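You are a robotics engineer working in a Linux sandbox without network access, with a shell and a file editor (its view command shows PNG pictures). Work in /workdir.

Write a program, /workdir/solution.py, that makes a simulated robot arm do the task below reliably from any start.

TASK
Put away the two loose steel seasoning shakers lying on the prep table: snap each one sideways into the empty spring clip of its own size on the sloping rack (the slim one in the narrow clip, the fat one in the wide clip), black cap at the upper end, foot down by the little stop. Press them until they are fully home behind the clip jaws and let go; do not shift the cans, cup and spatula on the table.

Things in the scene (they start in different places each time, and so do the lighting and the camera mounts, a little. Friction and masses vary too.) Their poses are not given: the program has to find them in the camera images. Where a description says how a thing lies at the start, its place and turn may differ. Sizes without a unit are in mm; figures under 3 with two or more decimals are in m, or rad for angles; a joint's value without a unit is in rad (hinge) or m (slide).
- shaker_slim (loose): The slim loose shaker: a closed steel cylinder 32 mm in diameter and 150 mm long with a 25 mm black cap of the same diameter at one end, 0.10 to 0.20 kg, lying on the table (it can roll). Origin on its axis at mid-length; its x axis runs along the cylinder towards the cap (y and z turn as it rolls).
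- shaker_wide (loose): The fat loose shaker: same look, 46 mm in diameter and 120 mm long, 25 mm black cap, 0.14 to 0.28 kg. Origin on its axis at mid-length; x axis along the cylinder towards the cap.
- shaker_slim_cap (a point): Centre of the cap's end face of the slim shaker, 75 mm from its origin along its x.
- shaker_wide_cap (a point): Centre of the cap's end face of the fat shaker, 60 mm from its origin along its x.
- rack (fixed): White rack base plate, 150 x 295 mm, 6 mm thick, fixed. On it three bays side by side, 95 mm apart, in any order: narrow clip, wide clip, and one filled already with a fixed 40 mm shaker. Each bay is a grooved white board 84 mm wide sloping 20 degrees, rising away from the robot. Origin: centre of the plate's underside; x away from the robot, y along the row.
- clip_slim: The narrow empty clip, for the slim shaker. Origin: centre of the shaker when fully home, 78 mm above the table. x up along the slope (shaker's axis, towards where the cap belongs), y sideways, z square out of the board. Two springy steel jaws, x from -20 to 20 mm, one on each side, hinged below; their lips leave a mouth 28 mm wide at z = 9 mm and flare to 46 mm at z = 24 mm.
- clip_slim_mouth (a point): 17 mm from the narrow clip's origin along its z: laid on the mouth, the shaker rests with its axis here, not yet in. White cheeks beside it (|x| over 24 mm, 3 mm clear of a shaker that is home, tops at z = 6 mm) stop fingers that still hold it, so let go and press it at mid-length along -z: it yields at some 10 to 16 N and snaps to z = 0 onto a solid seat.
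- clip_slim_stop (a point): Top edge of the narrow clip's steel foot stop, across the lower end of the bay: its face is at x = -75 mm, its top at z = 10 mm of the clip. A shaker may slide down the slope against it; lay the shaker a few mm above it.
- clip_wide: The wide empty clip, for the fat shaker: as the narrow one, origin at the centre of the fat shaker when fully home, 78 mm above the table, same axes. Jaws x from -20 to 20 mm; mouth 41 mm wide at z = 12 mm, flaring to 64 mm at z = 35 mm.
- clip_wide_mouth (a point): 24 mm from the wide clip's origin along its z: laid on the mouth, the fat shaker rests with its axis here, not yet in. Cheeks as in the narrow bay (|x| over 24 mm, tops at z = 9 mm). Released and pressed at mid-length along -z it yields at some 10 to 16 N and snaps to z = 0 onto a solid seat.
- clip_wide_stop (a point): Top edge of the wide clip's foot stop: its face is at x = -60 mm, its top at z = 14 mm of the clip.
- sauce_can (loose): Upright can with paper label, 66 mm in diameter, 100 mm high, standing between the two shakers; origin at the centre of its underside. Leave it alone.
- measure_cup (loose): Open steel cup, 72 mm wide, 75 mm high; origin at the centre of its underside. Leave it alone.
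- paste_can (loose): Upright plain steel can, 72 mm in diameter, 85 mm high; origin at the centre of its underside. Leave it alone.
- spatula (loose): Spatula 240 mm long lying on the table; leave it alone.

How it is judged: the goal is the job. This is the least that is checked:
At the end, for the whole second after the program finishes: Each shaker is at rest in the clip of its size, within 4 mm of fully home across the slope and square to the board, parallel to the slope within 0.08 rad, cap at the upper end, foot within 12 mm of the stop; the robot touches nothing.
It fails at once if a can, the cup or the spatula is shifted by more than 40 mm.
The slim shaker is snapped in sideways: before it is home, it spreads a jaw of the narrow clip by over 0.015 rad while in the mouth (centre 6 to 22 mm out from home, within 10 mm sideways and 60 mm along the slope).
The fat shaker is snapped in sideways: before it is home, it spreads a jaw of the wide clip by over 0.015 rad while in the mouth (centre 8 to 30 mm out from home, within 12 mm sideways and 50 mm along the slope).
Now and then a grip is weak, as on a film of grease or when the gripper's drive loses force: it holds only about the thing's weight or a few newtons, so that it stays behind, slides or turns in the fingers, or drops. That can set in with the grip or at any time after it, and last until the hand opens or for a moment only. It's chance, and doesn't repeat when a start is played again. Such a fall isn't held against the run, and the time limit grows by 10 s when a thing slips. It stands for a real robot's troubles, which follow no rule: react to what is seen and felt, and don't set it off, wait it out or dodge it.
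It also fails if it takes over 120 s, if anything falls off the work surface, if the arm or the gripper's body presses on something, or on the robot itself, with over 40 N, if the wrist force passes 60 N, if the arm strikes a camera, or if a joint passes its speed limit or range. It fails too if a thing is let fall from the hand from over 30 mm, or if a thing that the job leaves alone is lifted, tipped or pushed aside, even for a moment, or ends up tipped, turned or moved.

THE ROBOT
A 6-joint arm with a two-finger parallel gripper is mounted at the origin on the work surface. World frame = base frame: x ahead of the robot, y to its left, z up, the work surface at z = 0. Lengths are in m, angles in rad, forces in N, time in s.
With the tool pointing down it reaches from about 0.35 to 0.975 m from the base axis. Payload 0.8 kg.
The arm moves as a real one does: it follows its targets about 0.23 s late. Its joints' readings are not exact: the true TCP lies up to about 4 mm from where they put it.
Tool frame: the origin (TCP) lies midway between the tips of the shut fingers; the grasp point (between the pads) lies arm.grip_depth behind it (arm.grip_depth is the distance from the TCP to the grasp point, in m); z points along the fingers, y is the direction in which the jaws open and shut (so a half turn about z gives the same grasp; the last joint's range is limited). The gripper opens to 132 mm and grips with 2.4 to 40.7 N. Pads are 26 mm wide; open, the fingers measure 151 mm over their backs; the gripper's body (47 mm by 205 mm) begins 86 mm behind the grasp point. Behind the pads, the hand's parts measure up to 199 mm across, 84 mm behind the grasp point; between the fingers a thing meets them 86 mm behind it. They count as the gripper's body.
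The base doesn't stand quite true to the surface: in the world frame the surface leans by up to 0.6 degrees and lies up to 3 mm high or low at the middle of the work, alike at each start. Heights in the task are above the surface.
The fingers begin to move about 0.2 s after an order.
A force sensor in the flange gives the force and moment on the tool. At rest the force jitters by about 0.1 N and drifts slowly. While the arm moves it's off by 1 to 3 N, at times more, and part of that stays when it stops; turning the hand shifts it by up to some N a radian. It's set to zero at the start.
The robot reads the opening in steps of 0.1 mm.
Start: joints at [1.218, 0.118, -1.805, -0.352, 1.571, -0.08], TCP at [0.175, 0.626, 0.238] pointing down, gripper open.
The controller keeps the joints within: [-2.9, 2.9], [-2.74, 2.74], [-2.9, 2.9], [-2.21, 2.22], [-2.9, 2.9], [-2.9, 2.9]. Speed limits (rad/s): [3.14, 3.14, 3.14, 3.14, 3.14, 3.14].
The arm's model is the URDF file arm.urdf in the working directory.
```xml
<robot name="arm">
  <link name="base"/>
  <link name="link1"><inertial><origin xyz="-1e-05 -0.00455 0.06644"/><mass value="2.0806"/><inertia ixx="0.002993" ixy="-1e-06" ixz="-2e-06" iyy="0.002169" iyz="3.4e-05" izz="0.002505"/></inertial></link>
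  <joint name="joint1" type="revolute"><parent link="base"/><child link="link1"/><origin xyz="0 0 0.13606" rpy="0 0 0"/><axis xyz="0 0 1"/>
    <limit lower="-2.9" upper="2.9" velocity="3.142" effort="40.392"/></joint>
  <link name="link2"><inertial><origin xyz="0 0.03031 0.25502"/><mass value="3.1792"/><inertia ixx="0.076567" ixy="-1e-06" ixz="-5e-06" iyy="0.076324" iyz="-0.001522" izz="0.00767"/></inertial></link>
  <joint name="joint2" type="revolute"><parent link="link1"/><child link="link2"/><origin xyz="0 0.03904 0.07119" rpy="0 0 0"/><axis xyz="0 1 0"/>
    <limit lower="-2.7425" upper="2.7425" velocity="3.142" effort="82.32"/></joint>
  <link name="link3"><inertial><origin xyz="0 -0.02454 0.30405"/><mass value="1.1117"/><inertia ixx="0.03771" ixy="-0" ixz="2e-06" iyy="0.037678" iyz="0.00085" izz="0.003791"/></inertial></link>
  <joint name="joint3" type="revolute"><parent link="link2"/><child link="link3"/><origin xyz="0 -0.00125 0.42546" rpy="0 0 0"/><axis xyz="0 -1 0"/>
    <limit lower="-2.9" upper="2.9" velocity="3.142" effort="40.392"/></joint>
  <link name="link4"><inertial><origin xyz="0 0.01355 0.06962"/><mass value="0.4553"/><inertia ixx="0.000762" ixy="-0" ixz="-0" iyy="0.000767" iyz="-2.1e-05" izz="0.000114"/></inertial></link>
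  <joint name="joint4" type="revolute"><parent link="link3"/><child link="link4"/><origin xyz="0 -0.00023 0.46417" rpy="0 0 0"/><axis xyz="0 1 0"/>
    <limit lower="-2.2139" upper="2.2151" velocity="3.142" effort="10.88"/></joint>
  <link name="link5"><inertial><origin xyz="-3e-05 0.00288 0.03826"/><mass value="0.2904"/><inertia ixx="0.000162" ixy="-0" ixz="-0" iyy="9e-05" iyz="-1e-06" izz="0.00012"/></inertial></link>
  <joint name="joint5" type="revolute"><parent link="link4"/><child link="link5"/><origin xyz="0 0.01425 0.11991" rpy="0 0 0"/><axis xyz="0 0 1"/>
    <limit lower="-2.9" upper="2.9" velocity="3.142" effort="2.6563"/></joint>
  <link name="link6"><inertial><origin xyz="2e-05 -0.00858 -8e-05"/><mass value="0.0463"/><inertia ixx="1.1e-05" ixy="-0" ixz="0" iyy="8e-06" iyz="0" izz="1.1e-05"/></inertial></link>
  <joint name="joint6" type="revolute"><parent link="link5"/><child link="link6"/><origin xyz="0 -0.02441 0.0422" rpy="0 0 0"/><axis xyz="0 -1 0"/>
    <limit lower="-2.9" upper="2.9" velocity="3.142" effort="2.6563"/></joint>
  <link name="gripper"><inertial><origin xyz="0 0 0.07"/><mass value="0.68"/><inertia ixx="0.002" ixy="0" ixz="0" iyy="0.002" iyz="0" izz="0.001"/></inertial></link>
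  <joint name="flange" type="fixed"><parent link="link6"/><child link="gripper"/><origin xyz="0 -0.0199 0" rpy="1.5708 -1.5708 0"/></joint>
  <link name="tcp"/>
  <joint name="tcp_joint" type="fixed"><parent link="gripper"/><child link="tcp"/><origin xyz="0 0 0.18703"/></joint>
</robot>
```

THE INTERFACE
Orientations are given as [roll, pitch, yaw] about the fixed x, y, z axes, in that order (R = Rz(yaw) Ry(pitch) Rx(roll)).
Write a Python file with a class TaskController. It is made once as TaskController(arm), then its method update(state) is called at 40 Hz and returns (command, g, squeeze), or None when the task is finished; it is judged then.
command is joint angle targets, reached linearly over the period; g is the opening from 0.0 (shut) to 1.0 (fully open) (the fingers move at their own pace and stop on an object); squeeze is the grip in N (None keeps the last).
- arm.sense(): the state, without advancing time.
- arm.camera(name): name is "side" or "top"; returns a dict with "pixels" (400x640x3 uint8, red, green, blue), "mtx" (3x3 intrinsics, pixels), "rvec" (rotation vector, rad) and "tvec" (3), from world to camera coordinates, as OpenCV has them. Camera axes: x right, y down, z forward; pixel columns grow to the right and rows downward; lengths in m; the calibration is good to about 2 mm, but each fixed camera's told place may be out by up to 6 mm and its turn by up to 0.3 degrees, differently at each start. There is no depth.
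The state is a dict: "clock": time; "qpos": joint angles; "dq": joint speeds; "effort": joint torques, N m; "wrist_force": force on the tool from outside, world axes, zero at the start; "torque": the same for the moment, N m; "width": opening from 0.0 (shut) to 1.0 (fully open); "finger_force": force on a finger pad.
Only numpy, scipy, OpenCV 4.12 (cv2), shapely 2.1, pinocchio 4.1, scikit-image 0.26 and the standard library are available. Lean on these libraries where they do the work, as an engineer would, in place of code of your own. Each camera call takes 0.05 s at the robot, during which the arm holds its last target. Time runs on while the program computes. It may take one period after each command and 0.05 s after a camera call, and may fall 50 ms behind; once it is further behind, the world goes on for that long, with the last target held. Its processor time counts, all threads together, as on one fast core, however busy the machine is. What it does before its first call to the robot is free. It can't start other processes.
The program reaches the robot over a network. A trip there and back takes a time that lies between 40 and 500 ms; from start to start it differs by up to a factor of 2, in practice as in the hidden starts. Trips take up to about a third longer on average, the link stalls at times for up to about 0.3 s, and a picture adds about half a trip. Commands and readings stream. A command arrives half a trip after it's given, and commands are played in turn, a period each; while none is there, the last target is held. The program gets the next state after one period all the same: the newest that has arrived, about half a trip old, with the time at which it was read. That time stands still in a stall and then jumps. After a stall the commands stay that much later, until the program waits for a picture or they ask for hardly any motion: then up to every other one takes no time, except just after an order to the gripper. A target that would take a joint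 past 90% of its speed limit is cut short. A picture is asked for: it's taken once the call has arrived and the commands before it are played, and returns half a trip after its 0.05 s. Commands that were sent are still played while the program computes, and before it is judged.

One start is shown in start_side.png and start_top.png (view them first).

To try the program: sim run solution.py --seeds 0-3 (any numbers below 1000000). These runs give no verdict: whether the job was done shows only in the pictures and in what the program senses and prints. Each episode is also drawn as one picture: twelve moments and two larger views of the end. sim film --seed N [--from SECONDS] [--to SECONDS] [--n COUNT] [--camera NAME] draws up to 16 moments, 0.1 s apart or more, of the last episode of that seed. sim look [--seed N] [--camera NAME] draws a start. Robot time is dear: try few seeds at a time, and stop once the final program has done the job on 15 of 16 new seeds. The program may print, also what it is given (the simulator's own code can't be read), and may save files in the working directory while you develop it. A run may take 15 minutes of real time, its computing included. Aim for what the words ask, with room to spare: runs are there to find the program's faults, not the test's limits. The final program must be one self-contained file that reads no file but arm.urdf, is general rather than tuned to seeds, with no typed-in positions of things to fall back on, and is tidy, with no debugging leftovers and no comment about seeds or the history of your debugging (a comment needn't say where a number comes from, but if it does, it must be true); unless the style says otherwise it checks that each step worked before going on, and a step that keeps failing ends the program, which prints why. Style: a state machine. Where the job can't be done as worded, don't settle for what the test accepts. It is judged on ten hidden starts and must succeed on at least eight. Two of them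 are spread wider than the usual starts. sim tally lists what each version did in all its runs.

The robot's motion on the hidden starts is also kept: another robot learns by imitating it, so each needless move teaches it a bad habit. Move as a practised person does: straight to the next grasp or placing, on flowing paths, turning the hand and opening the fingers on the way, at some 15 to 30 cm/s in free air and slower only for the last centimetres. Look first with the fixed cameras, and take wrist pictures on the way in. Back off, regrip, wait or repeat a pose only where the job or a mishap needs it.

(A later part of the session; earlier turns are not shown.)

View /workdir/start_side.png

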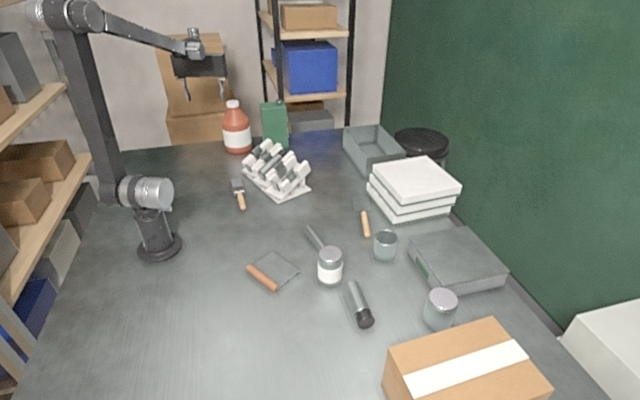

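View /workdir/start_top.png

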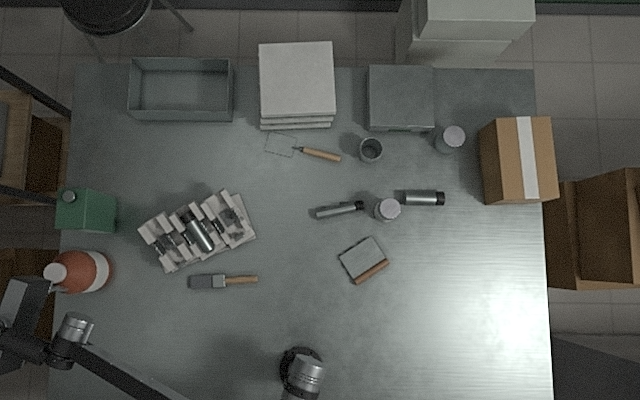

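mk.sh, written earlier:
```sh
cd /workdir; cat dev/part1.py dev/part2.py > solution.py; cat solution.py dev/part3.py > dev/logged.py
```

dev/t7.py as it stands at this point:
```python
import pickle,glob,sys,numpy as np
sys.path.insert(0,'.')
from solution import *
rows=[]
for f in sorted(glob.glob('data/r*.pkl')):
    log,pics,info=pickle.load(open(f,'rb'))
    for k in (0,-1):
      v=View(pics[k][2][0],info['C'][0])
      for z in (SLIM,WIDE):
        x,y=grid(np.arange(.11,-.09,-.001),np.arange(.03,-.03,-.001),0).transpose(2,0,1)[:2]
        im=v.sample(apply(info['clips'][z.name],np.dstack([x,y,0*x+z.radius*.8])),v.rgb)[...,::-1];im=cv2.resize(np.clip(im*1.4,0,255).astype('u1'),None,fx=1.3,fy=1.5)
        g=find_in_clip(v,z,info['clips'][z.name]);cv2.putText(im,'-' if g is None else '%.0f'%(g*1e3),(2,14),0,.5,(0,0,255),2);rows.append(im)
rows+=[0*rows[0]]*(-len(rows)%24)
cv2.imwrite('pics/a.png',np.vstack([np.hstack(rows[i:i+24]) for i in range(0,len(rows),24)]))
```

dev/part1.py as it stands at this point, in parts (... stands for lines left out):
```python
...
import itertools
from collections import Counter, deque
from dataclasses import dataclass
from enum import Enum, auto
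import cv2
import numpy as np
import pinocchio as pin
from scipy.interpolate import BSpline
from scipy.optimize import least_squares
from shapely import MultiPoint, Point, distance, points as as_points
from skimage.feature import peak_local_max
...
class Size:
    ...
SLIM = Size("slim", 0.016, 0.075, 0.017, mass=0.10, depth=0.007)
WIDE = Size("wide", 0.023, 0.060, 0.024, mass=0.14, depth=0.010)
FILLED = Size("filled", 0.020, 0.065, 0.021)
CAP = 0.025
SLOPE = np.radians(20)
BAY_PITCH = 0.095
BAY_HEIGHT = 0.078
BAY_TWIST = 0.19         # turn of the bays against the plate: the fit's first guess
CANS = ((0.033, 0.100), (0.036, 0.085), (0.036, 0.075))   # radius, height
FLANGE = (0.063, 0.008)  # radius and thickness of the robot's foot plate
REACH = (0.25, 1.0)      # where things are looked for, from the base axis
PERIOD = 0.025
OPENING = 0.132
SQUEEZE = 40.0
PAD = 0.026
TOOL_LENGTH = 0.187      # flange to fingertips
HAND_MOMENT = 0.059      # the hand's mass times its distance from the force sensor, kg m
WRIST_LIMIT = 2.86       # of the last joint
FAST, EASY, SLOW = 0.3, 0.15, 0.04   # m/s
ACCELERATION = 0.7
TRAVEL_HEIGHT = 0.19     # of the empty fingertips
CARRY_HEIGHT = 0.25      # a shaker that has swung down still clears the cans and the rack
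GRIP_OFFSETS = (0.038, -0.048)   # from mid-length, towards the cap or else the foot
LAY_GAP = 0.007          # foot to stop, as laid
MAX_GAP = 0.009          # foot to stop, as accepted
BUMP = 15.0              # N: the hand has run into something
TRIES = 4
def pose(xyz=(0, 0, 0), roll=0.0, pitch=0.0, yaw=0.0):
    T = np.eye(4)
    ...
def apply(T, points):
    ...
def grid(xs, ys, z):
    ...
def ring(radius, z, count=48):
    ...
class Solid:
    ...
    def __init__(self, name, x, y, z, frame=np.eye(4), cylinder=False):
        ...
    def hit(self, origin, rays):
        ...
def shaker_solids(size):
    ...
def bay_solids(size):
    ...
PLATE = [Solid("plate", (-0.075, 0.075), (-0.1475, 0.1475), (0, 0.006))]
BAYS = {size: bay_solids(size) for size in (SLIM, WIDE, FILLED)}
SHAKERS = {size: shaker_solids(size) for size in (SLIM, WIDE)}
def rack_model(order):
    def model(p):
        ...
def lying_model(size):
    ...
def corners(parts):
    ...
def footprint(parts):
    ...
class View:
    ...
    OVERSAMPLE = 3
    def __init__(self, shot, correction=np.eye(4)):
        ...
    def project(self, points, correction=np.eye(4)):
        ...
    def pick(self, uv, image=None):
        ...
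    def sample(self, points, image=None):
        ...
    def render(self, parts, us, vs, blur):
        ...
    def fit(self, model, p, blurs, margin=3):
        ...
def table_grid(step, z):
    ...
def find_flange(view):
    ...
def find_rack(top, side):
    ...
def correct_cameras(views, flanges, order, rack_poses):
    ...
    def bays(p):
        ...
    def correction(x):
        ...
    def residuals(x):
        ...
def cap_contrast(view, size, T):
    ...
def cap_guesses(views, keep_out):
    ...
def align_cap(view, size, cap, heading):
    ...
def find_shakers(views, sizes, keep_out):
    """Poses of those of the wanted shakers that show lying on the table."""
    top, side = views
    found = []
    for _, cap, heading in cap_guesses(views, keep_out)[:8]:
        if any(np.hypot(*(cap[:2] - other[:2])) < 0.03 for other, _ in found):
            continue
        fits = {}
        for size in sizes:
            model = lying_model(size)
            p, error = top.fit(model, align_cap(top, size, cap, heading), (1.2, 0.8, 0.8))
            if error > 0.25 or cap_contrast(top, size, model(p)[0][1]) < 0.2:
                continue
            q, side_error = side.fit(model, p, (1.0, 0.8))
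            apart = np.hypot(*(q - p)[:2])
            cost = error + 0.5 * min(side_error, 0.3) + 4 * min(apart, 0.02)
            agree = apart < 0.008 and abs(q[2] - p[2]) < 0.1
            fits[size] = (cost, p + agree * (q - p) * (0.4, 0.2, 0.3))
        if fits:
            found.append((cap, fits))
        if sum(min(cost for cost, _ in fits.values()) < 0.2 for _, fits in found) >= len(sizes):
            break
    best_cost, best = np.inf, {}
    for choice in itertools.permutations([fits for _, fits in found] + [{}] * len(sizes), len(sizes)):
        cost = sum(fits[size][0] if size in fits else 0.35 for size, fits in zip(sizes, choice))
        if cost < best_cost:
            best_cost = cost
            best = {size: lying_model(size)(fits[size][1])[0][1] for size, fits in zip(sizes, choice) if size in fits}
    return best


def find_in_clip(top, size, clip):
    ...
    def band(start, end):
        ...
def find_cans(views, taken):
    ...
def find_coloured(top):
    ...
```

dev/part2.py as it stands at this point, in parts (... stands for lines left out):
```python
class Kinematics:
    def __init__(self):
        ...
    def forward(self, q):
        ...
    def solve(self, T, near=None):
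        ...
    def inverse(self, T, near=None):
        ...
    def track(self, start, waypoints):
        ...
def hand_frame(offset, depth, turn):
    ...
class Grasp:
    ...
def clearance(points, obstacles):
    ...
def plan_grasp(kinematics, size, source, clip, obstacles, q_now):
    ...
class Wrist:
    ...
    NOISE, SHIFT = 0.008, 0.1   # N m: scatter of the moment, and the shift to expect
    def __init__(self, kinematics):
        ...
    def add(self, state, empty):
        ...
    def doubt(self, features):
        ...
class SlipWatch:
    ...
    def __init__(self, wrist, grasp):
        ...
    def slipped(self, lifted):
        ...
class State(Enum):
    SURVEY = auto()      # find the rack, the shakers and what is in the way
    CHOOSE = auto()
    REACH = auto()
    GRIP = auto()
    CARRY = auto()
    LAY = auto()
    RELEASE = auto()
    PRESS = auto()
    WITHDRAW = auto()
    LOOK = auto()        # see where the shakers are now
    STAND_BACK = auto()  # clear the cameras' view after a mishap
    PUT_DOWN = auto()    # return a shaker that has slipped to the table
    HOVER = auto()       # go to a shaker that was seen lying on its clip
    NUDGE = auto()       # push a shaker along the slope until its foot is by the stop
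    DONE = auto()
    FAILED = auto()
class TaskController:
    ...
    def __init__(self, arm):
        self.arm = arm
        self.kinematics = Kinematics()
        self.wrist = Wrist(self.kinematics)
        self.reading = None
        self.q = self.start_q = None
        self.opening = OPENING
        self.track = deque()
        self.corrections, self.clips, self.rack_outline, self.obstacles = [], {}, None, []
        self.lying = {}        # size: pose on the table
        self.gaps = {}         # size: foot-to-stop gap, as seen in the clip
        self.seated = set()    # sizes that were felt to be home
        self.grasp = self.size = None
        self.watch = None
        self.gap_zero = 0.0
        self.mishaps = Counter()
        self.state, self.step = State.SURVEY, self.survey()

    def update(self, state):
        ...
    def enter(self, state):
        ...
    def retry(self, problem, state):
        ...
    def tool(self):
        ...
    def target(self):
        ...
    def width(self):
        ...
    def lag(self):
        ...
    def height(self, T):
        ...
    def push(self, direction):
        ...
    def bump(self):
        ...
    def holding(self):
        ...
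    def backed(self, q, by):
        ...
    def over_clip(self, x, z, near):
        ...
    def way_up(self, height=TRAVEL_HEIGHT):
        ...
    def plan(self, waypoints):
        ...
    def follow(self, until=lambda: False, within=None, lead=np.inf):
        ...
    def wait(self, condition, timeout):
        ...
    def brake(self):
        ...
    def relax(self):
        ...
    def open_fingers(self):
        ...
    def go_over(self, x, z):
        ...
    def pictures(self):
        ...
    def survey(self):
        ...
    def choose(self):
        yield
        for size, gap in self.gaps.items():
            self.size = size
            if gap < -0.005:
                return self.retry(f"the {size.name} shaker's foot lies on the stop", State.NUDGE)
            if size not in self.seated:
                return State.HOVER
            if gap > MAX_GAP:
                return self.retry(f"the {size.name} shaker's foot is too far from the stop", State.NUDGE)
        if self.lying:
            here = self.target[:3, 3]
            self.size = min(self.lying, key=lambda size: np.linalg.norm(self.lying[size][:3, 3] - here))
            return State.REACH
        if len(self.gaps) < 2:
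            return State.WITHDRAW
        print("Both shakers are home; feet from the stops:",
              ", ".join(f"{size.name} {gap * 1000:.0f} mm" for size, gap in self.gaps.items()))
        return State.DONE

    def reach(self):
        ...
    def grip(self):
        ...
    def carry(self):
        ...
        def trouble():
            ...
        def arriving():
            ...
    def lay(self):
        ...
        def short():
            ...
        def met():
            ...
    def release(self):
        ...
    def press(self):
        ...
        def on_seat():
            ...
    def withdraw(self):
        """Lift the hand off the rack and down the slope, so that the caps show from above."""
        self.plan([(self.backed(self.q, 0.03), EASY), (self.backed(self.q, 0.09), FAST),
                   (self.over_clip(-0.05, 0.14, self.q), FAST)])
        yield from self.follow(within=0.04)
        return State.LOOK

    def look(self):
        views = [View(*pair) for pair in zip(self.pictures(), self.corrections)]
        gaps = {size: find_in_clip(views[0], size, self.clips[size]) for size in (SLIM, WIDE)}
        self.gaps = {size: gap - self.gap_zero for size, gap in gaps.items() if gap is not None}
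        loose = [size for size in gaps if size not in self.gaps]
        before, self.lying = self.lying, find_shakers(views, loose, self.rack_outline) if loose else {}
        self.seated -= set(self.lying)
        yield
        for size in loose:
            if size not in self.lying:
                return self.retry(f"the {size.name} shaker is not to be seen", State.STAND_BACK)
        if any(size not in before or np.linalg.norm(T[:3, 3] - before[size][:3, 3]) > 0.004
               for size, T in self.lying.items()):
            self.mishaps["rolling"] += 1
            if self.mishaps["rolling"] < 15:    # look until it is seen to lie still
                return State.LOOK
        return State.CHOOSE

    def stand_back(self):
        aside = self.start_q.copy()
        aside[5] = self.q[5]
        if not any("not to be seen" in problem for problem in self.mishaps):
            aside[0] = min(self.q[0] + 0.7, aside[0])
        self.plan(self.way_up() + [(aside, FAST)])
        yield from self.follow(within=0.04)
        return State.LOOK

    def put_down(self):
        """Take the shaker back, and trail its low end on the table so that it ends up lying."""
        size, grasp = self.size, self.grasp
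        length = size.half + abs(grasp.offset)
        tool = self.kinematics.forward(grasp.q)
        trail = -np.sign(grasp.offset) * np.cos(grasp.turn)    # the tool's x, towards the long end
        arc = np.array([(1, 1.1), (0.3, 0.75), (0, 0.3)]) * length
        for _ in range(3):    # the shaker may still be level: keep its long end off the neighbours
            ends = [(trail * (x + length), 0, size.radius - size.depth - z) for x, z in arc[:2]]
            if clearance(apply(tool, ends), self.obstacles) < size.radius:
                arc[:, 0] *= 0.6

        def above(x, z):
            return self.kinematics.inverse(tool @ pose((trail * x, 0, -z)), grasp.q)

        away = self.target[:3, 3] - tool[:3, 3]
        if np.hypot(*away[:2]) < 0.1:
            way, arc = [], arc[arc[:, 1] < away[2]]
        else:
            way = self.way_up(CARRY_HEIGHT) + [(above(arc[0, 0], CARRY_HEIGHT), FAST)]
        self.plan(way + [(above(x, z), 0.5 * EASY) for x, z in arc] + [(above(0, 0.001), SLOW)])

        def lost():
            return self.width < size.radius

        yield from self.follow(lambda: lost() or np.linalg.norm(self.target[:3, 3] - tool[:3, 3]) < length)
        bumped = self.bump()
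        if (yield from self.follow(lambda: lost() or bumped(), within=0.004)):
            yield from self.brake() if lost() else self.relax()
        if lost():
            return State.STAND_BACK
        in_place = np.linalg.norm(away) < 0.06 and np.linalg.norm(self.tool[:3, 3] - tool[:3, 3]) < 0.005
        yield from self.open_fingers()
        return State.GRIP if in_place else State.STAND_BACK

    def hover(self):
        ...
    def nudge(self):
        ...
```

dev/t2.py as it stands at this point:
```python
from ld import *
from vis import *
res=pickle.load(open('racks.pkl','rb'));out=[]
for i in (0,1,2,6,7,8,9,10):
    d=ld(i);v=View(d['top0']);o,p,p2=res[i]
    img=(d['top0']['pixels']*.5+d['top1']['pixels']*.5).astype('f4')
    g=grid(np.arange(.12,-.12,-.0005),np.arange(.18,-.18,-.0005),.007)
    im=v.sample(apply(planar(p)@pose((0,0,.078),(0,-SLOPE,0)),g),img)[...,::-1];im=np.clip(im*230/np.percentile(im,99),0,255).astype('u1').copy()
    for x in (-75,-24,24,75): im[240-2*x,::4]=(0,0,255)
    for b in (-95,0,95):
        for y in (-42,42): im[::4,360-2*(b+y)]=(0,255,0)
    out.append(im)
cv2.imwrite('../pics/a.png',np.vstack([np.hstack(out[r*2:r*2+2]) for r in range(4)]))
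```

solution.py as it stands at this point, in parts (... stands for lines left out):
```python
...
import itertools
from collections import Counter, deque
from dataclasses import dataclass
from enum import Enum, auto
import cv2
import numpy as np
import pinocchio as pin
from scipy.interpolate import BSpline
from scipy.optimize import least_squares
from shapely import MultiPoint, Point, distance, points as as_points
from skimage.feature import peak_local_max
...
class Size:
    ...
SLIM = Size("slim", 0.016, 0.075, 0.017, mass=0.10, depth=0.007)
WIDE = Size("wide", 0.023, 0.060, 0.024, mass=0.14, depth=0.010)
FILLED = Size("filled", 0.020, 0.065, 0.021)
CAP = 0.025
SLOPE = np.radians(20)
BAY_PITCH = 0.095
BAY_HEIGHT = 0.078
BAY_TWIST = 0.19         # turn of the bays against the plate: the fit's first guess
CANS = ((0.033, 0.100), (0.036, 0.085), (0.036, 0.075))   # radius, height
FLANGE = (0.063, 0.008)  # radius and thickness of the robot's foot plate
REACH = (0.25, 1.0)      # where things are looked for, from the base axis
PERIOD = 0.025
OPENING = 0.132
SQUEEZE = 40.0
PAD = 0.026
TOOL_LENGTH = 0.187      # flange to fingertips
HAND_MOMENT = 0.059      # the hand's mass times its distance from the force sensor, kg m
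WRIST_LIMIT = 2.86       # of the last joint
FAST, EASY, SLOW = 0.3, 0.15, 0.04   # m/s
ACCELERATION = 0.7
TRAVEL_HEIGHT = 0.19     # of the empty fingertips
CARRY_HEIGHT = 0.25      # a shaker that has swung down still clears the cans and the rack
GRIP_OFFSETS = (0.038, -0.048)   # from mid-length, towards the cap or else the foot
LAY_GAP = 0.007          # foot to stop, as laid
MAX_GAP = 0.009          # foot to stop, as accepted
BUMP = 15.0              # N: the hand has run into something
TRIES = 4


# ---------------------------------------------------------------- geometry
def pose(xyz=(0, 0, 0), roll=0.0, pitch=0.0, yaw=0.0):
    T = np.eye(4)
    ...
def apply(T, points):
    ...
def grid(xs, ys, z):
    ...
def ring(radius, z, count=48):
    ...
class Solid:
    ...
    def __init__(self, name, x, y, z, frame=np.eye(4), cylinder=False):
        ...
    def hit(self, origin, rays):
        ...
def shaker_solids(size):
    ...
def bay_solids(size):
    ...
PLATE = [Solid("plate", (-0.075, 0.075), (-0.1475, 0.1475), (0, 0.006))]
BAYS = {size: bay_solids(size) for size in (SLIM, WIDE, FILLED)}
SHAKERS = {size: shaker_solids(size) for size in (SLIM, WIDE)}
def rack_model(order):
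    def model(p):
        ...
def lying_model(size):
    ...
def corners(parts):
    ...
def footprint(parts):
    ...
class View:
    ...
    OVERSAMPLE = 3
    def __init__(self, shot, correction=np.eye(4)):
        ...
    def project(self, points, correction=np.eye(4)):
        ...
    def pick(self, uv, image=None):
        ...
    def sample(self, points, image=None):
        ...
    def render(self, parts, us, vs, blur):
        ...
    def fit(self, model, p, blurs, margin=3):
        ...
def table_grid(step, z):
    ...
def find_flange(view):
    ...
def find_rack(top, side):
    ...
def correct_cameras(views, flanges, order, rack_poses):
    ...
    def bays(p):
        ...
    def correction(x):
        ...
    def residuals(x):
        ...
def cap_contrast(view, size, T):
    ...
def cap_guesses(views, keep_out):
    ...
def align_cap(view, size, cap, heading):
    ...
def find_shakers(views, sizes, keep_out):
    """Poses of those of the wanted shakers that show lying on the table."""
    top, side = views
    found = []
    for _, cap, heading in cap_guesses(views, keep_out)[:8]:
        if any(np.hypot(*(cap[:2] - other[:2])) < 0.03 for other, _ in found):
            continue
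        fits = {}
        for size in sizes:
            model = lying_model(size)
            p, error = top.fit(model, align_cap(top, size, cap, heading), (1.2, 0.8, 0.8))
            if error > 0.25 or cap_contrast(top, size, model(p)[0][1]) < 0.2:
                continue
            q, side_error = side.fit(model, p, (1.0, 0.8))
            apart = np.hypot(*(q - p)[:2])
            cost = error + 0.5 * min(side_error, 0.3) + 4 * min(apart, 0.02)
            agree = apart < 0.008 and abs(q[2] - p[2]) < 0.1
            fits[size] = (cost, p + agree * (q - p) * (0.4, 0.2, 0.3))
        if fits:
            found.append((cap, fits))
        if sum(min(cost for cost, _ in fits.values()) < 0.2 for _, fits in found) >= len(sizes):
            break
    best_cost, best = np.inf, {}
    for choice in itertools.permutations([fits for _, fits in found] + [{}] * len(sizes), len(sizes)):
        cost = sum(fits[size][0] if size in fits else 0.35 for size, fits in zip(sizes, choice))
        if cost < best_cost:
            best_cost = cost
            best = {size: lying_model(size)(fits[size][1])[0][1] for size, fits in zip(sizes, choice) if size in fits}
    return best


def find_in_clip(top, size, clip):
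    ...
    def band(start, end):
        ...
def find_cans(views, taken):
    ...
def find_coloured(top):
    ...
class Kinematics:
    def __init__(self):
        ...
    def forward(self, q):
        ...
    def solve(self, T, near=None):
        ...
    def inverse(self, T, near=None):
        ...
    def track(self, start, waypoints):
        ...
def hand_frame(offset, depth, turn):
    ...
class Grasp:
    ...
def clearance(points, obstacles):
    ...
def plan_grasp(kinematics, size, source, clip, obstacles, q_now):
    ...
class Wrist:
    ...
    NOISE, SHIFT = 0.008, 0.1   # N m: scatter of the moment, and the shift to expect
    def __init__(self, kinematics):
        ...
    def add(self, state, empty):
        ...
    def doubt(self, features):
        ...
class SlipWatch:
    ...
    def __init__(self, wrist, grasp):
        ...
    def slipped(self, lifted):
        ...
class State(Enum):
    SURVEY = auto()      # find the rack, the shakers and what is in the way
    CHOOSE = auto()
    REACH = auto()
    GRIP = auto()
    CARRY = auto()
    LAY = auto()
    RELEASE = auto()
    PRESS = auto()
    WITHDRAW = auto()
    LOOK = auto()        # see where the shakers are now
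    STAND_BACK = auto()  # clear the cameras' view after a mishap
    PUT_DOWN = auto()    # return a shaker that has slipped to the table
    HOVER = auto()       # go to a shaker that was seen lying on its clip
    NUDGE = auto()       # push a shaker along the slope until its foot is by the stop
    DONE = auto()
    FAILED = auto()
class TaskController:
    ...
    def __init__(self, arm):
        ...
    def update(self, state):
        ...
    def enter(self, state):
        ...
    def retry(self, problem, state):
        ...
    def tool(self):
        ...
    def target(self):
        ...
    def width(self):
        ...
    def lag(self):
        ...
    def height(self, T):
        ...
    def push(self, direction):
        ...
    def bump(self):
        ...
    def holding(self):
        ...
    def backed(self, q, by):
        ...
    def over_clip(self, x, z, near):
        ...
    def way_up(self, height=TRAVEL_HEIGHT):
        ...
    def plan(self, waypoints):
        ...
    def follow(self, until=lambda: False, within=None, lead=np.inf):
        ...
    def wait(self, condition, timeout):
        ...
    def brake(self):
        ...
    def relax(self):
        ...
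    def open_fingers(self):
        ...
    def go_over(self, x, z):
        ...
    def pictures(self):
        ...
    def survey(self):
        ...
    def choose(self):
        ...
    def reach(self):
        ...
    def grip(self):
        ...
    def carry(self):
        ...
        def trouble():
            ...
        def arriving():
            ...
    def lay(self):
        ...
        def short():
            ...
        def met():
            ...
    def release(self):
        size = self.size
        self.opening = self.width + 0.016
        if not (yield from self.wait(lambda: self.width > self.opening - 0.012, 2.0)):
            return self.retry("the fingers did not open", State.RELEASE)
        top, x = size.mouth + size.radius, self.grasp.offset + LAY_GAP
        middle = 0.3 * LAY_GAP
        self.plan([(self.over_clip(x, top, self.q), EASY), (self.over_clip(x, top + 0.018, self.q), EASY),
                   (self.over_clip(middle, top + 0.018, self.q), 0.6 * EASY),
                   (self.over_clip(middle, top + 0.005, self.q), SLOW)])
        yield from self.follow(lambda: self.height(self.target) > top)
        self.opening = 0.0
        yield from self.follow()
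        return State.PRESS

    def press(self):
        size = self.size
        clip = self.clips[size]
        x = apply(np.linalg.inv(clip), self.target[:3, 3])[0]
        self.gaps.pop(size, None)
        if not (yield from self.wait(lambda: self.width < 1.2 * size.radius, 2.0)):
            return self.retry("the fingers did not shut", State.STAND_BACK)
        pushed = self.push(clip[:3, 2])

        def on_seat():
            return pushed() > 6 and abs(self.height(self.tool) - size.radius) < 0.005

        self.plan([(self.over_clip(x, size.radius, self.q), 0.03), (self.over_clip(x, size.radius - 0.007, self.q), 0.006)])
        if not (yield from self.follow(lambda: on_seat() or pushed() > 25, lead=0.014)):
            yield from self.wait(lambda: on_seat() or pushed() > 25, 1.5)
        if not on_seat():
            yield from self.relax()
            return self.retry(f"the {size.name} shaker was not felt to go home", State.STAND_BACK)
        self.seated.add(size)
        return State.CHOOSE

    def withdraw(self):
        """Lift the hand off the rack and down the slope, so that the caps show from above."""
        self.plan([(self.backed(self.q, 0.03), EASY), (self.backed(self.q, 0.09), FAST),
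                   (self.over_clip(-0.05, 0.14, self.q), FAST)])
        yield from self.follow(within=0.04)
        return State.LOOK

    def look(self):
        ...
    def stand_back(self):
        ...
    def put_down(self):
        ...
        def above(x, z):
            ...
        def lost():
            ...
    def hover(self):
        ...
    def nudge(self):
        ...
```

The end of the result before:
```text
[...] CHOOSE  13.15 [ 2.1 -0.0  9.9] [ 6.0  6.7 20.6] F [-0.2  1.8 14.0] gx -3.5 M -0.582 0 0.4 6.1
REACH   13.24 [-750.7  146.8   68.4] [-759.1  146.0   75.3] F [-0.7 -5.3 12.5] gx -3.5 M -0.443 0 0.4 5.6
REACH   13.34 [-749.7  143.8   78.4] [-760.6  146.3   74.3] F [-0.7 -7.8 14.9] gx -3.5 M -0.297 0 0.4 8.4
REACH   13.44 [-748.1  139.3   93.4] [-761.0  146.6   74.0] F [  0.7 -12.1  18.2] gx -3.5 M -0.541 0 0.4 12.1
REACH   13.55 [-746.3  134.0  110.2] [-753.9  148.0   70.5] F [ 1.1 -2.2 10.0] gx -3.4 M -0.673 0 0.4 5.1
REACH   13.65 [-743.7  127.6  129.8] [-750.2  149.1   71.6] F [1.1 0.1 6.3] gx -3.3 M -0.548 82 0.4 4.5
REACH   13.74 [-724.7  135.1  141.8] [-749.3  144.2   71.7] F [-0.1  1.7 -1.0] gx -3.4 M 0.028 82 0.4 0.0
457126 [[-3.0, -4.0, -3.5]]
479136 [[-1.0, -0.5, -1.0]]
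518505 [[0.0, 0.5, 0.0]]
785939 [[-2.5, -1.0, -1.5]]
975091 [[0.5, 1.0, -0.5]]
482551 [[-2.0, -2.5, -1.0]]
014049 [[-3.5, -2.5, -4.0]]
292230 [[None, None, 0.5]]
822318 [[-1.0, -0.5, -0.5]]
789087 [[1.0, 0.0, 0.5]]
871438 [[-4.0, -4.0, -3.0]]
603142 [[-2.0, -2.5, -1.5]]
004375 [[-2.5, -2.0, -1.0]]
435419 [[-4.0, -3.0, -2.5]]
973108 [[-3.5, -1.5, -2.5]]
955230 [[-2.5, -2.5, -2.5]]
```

```bash
cd /workdir/dev; python - <<'E'
s=open('part1.py').read()
s=s.replace("GRIP_OFFSETS = (0.038, -0.048)","GRIP_OFFSETS = (0.038, -0.051)").replace("LAY_GAP = 0.007          # foot to stop, as laid","LAY_GAP = 0.011          # foot to stop, as laid; the shaker slides down from there")
a=s.index("        fits = {}\n");b=s.index("    best_cost, best")
s=s[:a]+'''        fits = {}
        for size in sizes:
            model = lying_model(size)
            p, error = top.fit(model, align_cap(top, size, cap, heading), (1.2, 0.8, 0.8))
            contrasts = [cap_contrast(view, size, model(p)[0][1]) for view in views]
            if error > 0.35 or contrasts[0] < 0.18:
                continue
            q, side_error = side.fit(model, p, (1.0, 0.8))    # a can may hide it from the side
            apart = np.hypot(*(q - p)[:2])
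            cost = error + 0.4 * min(side_error, 0.25) + 3 * min(apart, 0.02) - 0.1 * np.clip(contrasts, 0, 0.5).sum()
            agree = apart < 0.008 and abs(q[2] - p[2]) < 0.1
            fits[size] = (cost, p + agree * (q - p) * (0.4, 0.2, 0.3))
        if fits:
            found.append((cap, fits))
        if sum(min(cost for cost, _ in fits.values()) < 0.12 for _, fits in found) >= len(sizes):
            break
'''+s[b:]
s=s.replace("else 0.35 for size","else 0.38 for size").replace("keep_out)[:8]","keep_out)[:10]")
open('part1.py','w').write(s)
s=open('part2.py').read()
a=s.index("        def on_seat():");b=s.index("        if not on_seat():")
s=s[:a]+'''        def on_seat():
            return pushed() > 6 and -0.005 < self.height(self.tool) - size.radius < 0.003

        def stopped():
            return on_seat() or pushed() > 25

        self.plan([(self.over_clip(x, size.radius, self.q), 0.03),
                   (self.over_clip(x, size.radius - 0.007, self.q), 0.006)])
        if not (yield from self.follow(stopped, lead=0.014)):
            yield from self.wait(stopped, 1.0)
        if not on_seat() and pushed() > 6:    # the foot has caught on the stop: draw it up the slope
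            self.plan([(self.over_clip(x + 0.012, size.radius - 0.004, self.q), 0.02)])
            yield from self.follow(lambda: on_seat() or pushed() > 35)
            yield from self.wait(lambda: on_seat() or pushed() > 35, 1.5)
'''+s[b:]
s=s.replace("middle = 0.3 * LAY_GAP","middle = 0.4 * LAY_GAP")
open('part2.py','w').write(s)
E
sh mk.sh; cd ..; cat > dev/t9.py <<'E'
import pickle,glob,sys,numpy as np,re
from multiprocessing import Pool
src=open('solution.py').read().replace("    best_cost, best = np.inf, {}","    DBG.append(found);best_cost, best = np.inf, {}").replace("if sum(min(cost for cost, _ in fits.values()) < 0.12","if sum(min(cost for cost, _ in fits.values()) < -9")
DBG=[];exec(src)
def f(a):
    name,sh=a;V=[View(s) for s in sh];o,ps=find_rack(*V);C,p=correct_cameras(V,[find_flange(v) for v in V],o,ps);V=[View(*x) for x in zip(sh,C)]
    r=find_shakers(V,(SLIM,WIDE),footprint(rack_model(o)(p))[0])
    t=[];fa=[]
    for cap,fits in DBG[-1]:
        z=[z for z in r if z in fits and np.allclose(r[z][:2,3],fits[z][1][:2])]
        if z: t.append('%s %.2f/%.2f'%(z[0].name,fits[z[0]][0],min([c[0] for k,c in fits.items() if k!=z[0]]+[9])))
        else: fa.append('%.2f@%.2f,%.2f'%(min(c[0] for c in fits.values()),*cap[:2]))
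    return name,t,fa
jobs=[];seen=set()
for fn in sorted(glob.glob('data/r*.pkl')):
    pics=pickle.load(open(fn,'rb'))[1];k=tuple(np.round(pics[0][2][0]['tvec'],5))
    if k not in seen: seen.add(k);jobs.append((fn[-10:-4],pics[0][2]))
    if '257680' in fn: jobs.append(('drop',pics[-1][2]))
for r in Pool(4).map(f,jobs): print(*r)
E
OMP_NUM_THREADS=1 OPENBLAS_NUM_THREADS=1 python dev/t9.py
```

```text
121289 ['slim 0.03/0.13', 'wide 0.03/0.27'] []
618327 ['slim 0.02/0.16', 'wide 0.03/0.30'] ['0.04@0.47,-0.06', '0.38@0.81,0.52']
921011 ['wide 0.03/0.19', 'slim 0.08/0.19'] ['0.37@0.72,-0.29']
661417 ['slim -0.01/9.00', 'wide 0.09/0.21'] ['0.45@0.31,0.12', '0.32@0.71,-0.54']
007728 ['slim -0.03/9.00', 'wide 0.09/0.27'] []
320434 ['slim -0.00/0.09', 'wide 0.05/0.23'] ['0.44@0.24,0.77']
223715 ['slim 0.00/0.12', 'wide 0.06/0.22'] ['0.30@0.73,-0.04']
770687 ['slim 0.09/0.22', 'wide 0.06/0.25'] []
698019 ['slim -0.03/0.16', 'wide 0.06/0.29'] ['0.39@0.72,-0.23']
163109 ['slim 0.14/0.16', 'wide 0.07/0.27'] ['0.42@0.52,0.70']
251401 ['slim 0.08/0.20', 'wide 0.01/0.24'] ['0.36@0.33,0.60']
373952 ['slim -0.01/0.03', 'wide 0.01/0.14'] []
450731 ['slim 0.00/0.17', 'wide 0.18/0.37'] []
379012 ['slim 0.01/0.13', 'wide 0.08/0.24'] ['0.34@0.73,-0.29', '0.35@0.27,-0.18']
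257680 ['slim 0.04/0.17', 'wide 0.04/0.29'] ['0.05@0.51,0.11']
drop ['slim 0.04/0.16', 'wide 0.28/0.36'] []
758826 ['wide -0.01/0.15', 'slim 0.05/0.20'] []
796944 ['slim 0.01/0.06', 'wide 0.13/0.30'] []
467837 ['slim 0.09/0.20', 'wide 0.07/0.21'] ['0.41@0.79,0.52']
457126 ['slim 0.01/0.13', 'wide 0.06/0.24'] ['0.06@0.57,0.04']
479136 ['wide -0.02/0.31', 'slim 0.03/9.00'] []
518505 ['slim 0.03/0.11', 'wide 0.16/0.40'] ['0.40@0.33,0.59']
785939 ['slim 0.13/0.21', 'wide 0.00/0.25'] []
975091 ['slim -0.02/0.06', 'wide 0.07/0.20'] []
482551 ['slim 0.17/0.27', 'wide 0.17/0.21'] []
014049 ['slim 0.01/0.19', 'wide 0.01/0.27'] ['0.37@0.44,0.57']
292230 ['wide 0.10/0.25', 'slim 0.29/0.25'] ['0.45@0.34,0.12']
822318 ['slim 0.02/9.00', 'wide 0.07/0.28'] ['0.08@0.53,-0.08']
789087 ['slim 0.04/0.13', 'wide 0.13/0.32'] ['0.25@0.80,0.53']
871438 ['wide 0.02/0.23', 'slim 0.04/0.17'] ['0.38@0.50,-0.34']
603142 ['slim -0.01/0.11', 'wide -0.00/0.21'] []
004375 ['slim -0.00/0.09', 'wide 0.04/0.24'] ['0.40@0.31,0.12']
435419 ['wide 0.11/0.34', 'slim 0.06/0.25'] ['0.46@0.72,0.13', '0.30@0.33,0.60']
973108 ['slim 0.03/9.00', 'wide 0.04/0.32'] ['0.04@0.47,0.08']
955230 ['slim 0.03/0.12', 'wide 0.06/0.27'] []
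```

```bash
cd /workdir/dev; python - <<'E'
s=open('part1.py').read()
s=s.replace('''        if any(np.hypot(*(cap[:2] - other[:2])) < 0.03 for other, _ in found):
            continue
''','')
s=s.replace('''        if fits:
            found.append((cap, fits))
        if sum(min(cost for cost, _ in fits.values()) < 0.12 for _, fits in found) >= len(sizes):
''','''        if not fits:
            continue
        cost, p = min(fits.values(), key=lambda fit: fit[0])
        twins = [other for other in found if np.hypot(*(other[1] - p)[:2]) < 0.032]
        if all(cost < other[0] for other in twins):
            found = [other for other in found if not any(other is twin for twin in twins)] + [(cost, p, fits)]
        if sum(other[0] < 0.12 for other in found) >= len(sizes):
''').replace("[fits for _, fits in found]","[fits for _, _, fits in found]")
open('part1.py','w').write(s)
s=open('part2.py').read()
a=s.index("        for size, gap in self.gaps.items():\n            self.size");b=s.index("        if self.lying:\n")
s=s[:a]+'''        for size, gap in self.gaps.items():
            if size in self.seated and -0.005 < gap < MAX_GAP:
                continue
            self.size = size
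            if gap <= -0.005:
                return self.retry(f"the {size.name} shaker's foot lies on the stop", State.NUDGE)
            if size in self.seated:
                return self.retry(f"the {size.name} shaker's foot is too far from the stop", State.NUDGE)
            return State.HOVER
'''+s[b:]
a=s.index("    def look(self):");b=s.index("    def put_down(self):")
s=s[:a]+'''    def look(self):
        for _ in range(8):    # a shaker that has fallen may still be rolling
            views = [View(*pair) for pair in zip(self.pictures(), self.corrections)]
            gaps = {size: find_in_clip(views[0], size, self.clips[size])
                    for size in (SLIM, WIDE) if size not in self.lying}
            self.gaps = {size: gap - self.gap_zero for size, gap in gaps.items() if gap is not None}
            loose = [size for size in (SLIM, WIDE) if size not in self.gaps and size not in self.seated]
            before, self.lying = self.lying, find_shakers(views, loose, self.rack_outline) if loose else {}
            yield
            if all(size in before and np.linalg.norm(T[:3, 3] - before[size][:3, 3]) < 0.004
                   for size, T in self.lying.items()):
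                break
        missing = [size for size in (SLIM, WIDE) if size not in self.gaps and size not in self.lying]
        self.view_blocked = bool(missing)
        if missing:
            return self.retry(f"the {missing[0].name} shaker is not to be seen", State.STAND_BACK)
        return State.CHOOSE

    def stand_back(self):
        """Swing the arm towards where it started: part of the way, or all of it if that was not enough."""
        aside = self.start_q.copy()
        aside[5] = self.q[5]
        if not self.view_blocked:
            aside[0] = min(self.q[0] + 0.7, aside[0])
        self.plan(self.way_up() + [(aside, FAST)])
        yield from self.follow(within=0.04)
        return State.LOOK

'''+s[b:]
s=s.replace("        self.watch = None\n        self.gap_zero = 0.0\n","        self.watch = None\n        self.gap_zero = 0.0    # the gap that shows for the fixed shaker, which is on its stop\n        self.view_blocked = False\n")
s=s.replace("which is on its stop","taken to rest against its stop")
open('part2.py','w').write(s)
E
sh mk.sh; cd ..; cat > dev/t10.py <<'E'
import pickle,glob,sys,numpy as np
sys.path.insert(0,'.')
from solution import *
from multiprocessing import Pool
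def f(fn):
    log,pics,info=pickle.load(open(fn,'rb'));sh=pics[0][2]
    class A:
        def camera(s,n): return sh[n=='side']
        def sense(s): return pics[0][1]
    c=TaskController(A());c.reading=pics[0][1]
    try: next(c.step);print('fail',fn)
    except StopIteration: pass
    v=View(sh[0],c.corrections[0]);im=v.rgb[...,::-1].copy()
    for o,h in c.obstacles:
        if o.centroid.within(c.rack_outline): continue
        P=np.array(o.exterior.coords);cv2.polylines(im,[v.project(np.c_[P,0*P[:,0]+(h if .05<h<.12 else 0)]).round().astype('i4')],True,(0,0,255),1)
    for z,T in c.lying.items(): cv2.polylines(im,[v.project(apply(T,[(x*z.half,y*z.radius,0) for x,y in((1,0),(1,1),(-1,1),(-1,-1),(1,-1),(1,0),(0,0))])).round().astype('i4')],False,(0,255,0) if z is SLIM else (255,200,0),1)
    d=cv2.GaussianBlur(View(pics[-1][2][0]).grey-v.grey,(0,0),.7);d=cv2.cvtColor(np.clip(128+(d-np.median(d))*350,0,255).astype('u1'),cv2.COLOR_GRAY2BGR)
    w=np.s_[115:315,240:510];o=np.vstack([im[w],d[w]]);cv2.putText(o,fn[-10:-4],(2,12),0,.4,(0,255,255));return o
ims=Pool(4).map(f,sorted(glob.glob('data/r*.pkl'))[-int(sys.argv[1]):]);ims+=[0*ims[0]]*(-len(ims)%7)
cv2.imwrite('pics/a.png',np.vstack([np.hstack(ims[i:i+7]) for i in range(0,len(ims),7)]))
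E
OMP_NUM_THREADS=1 OPENBLAS_NUM_THREADS=1 python dev/t10.py 28
```

View /workdir/pics/a.png

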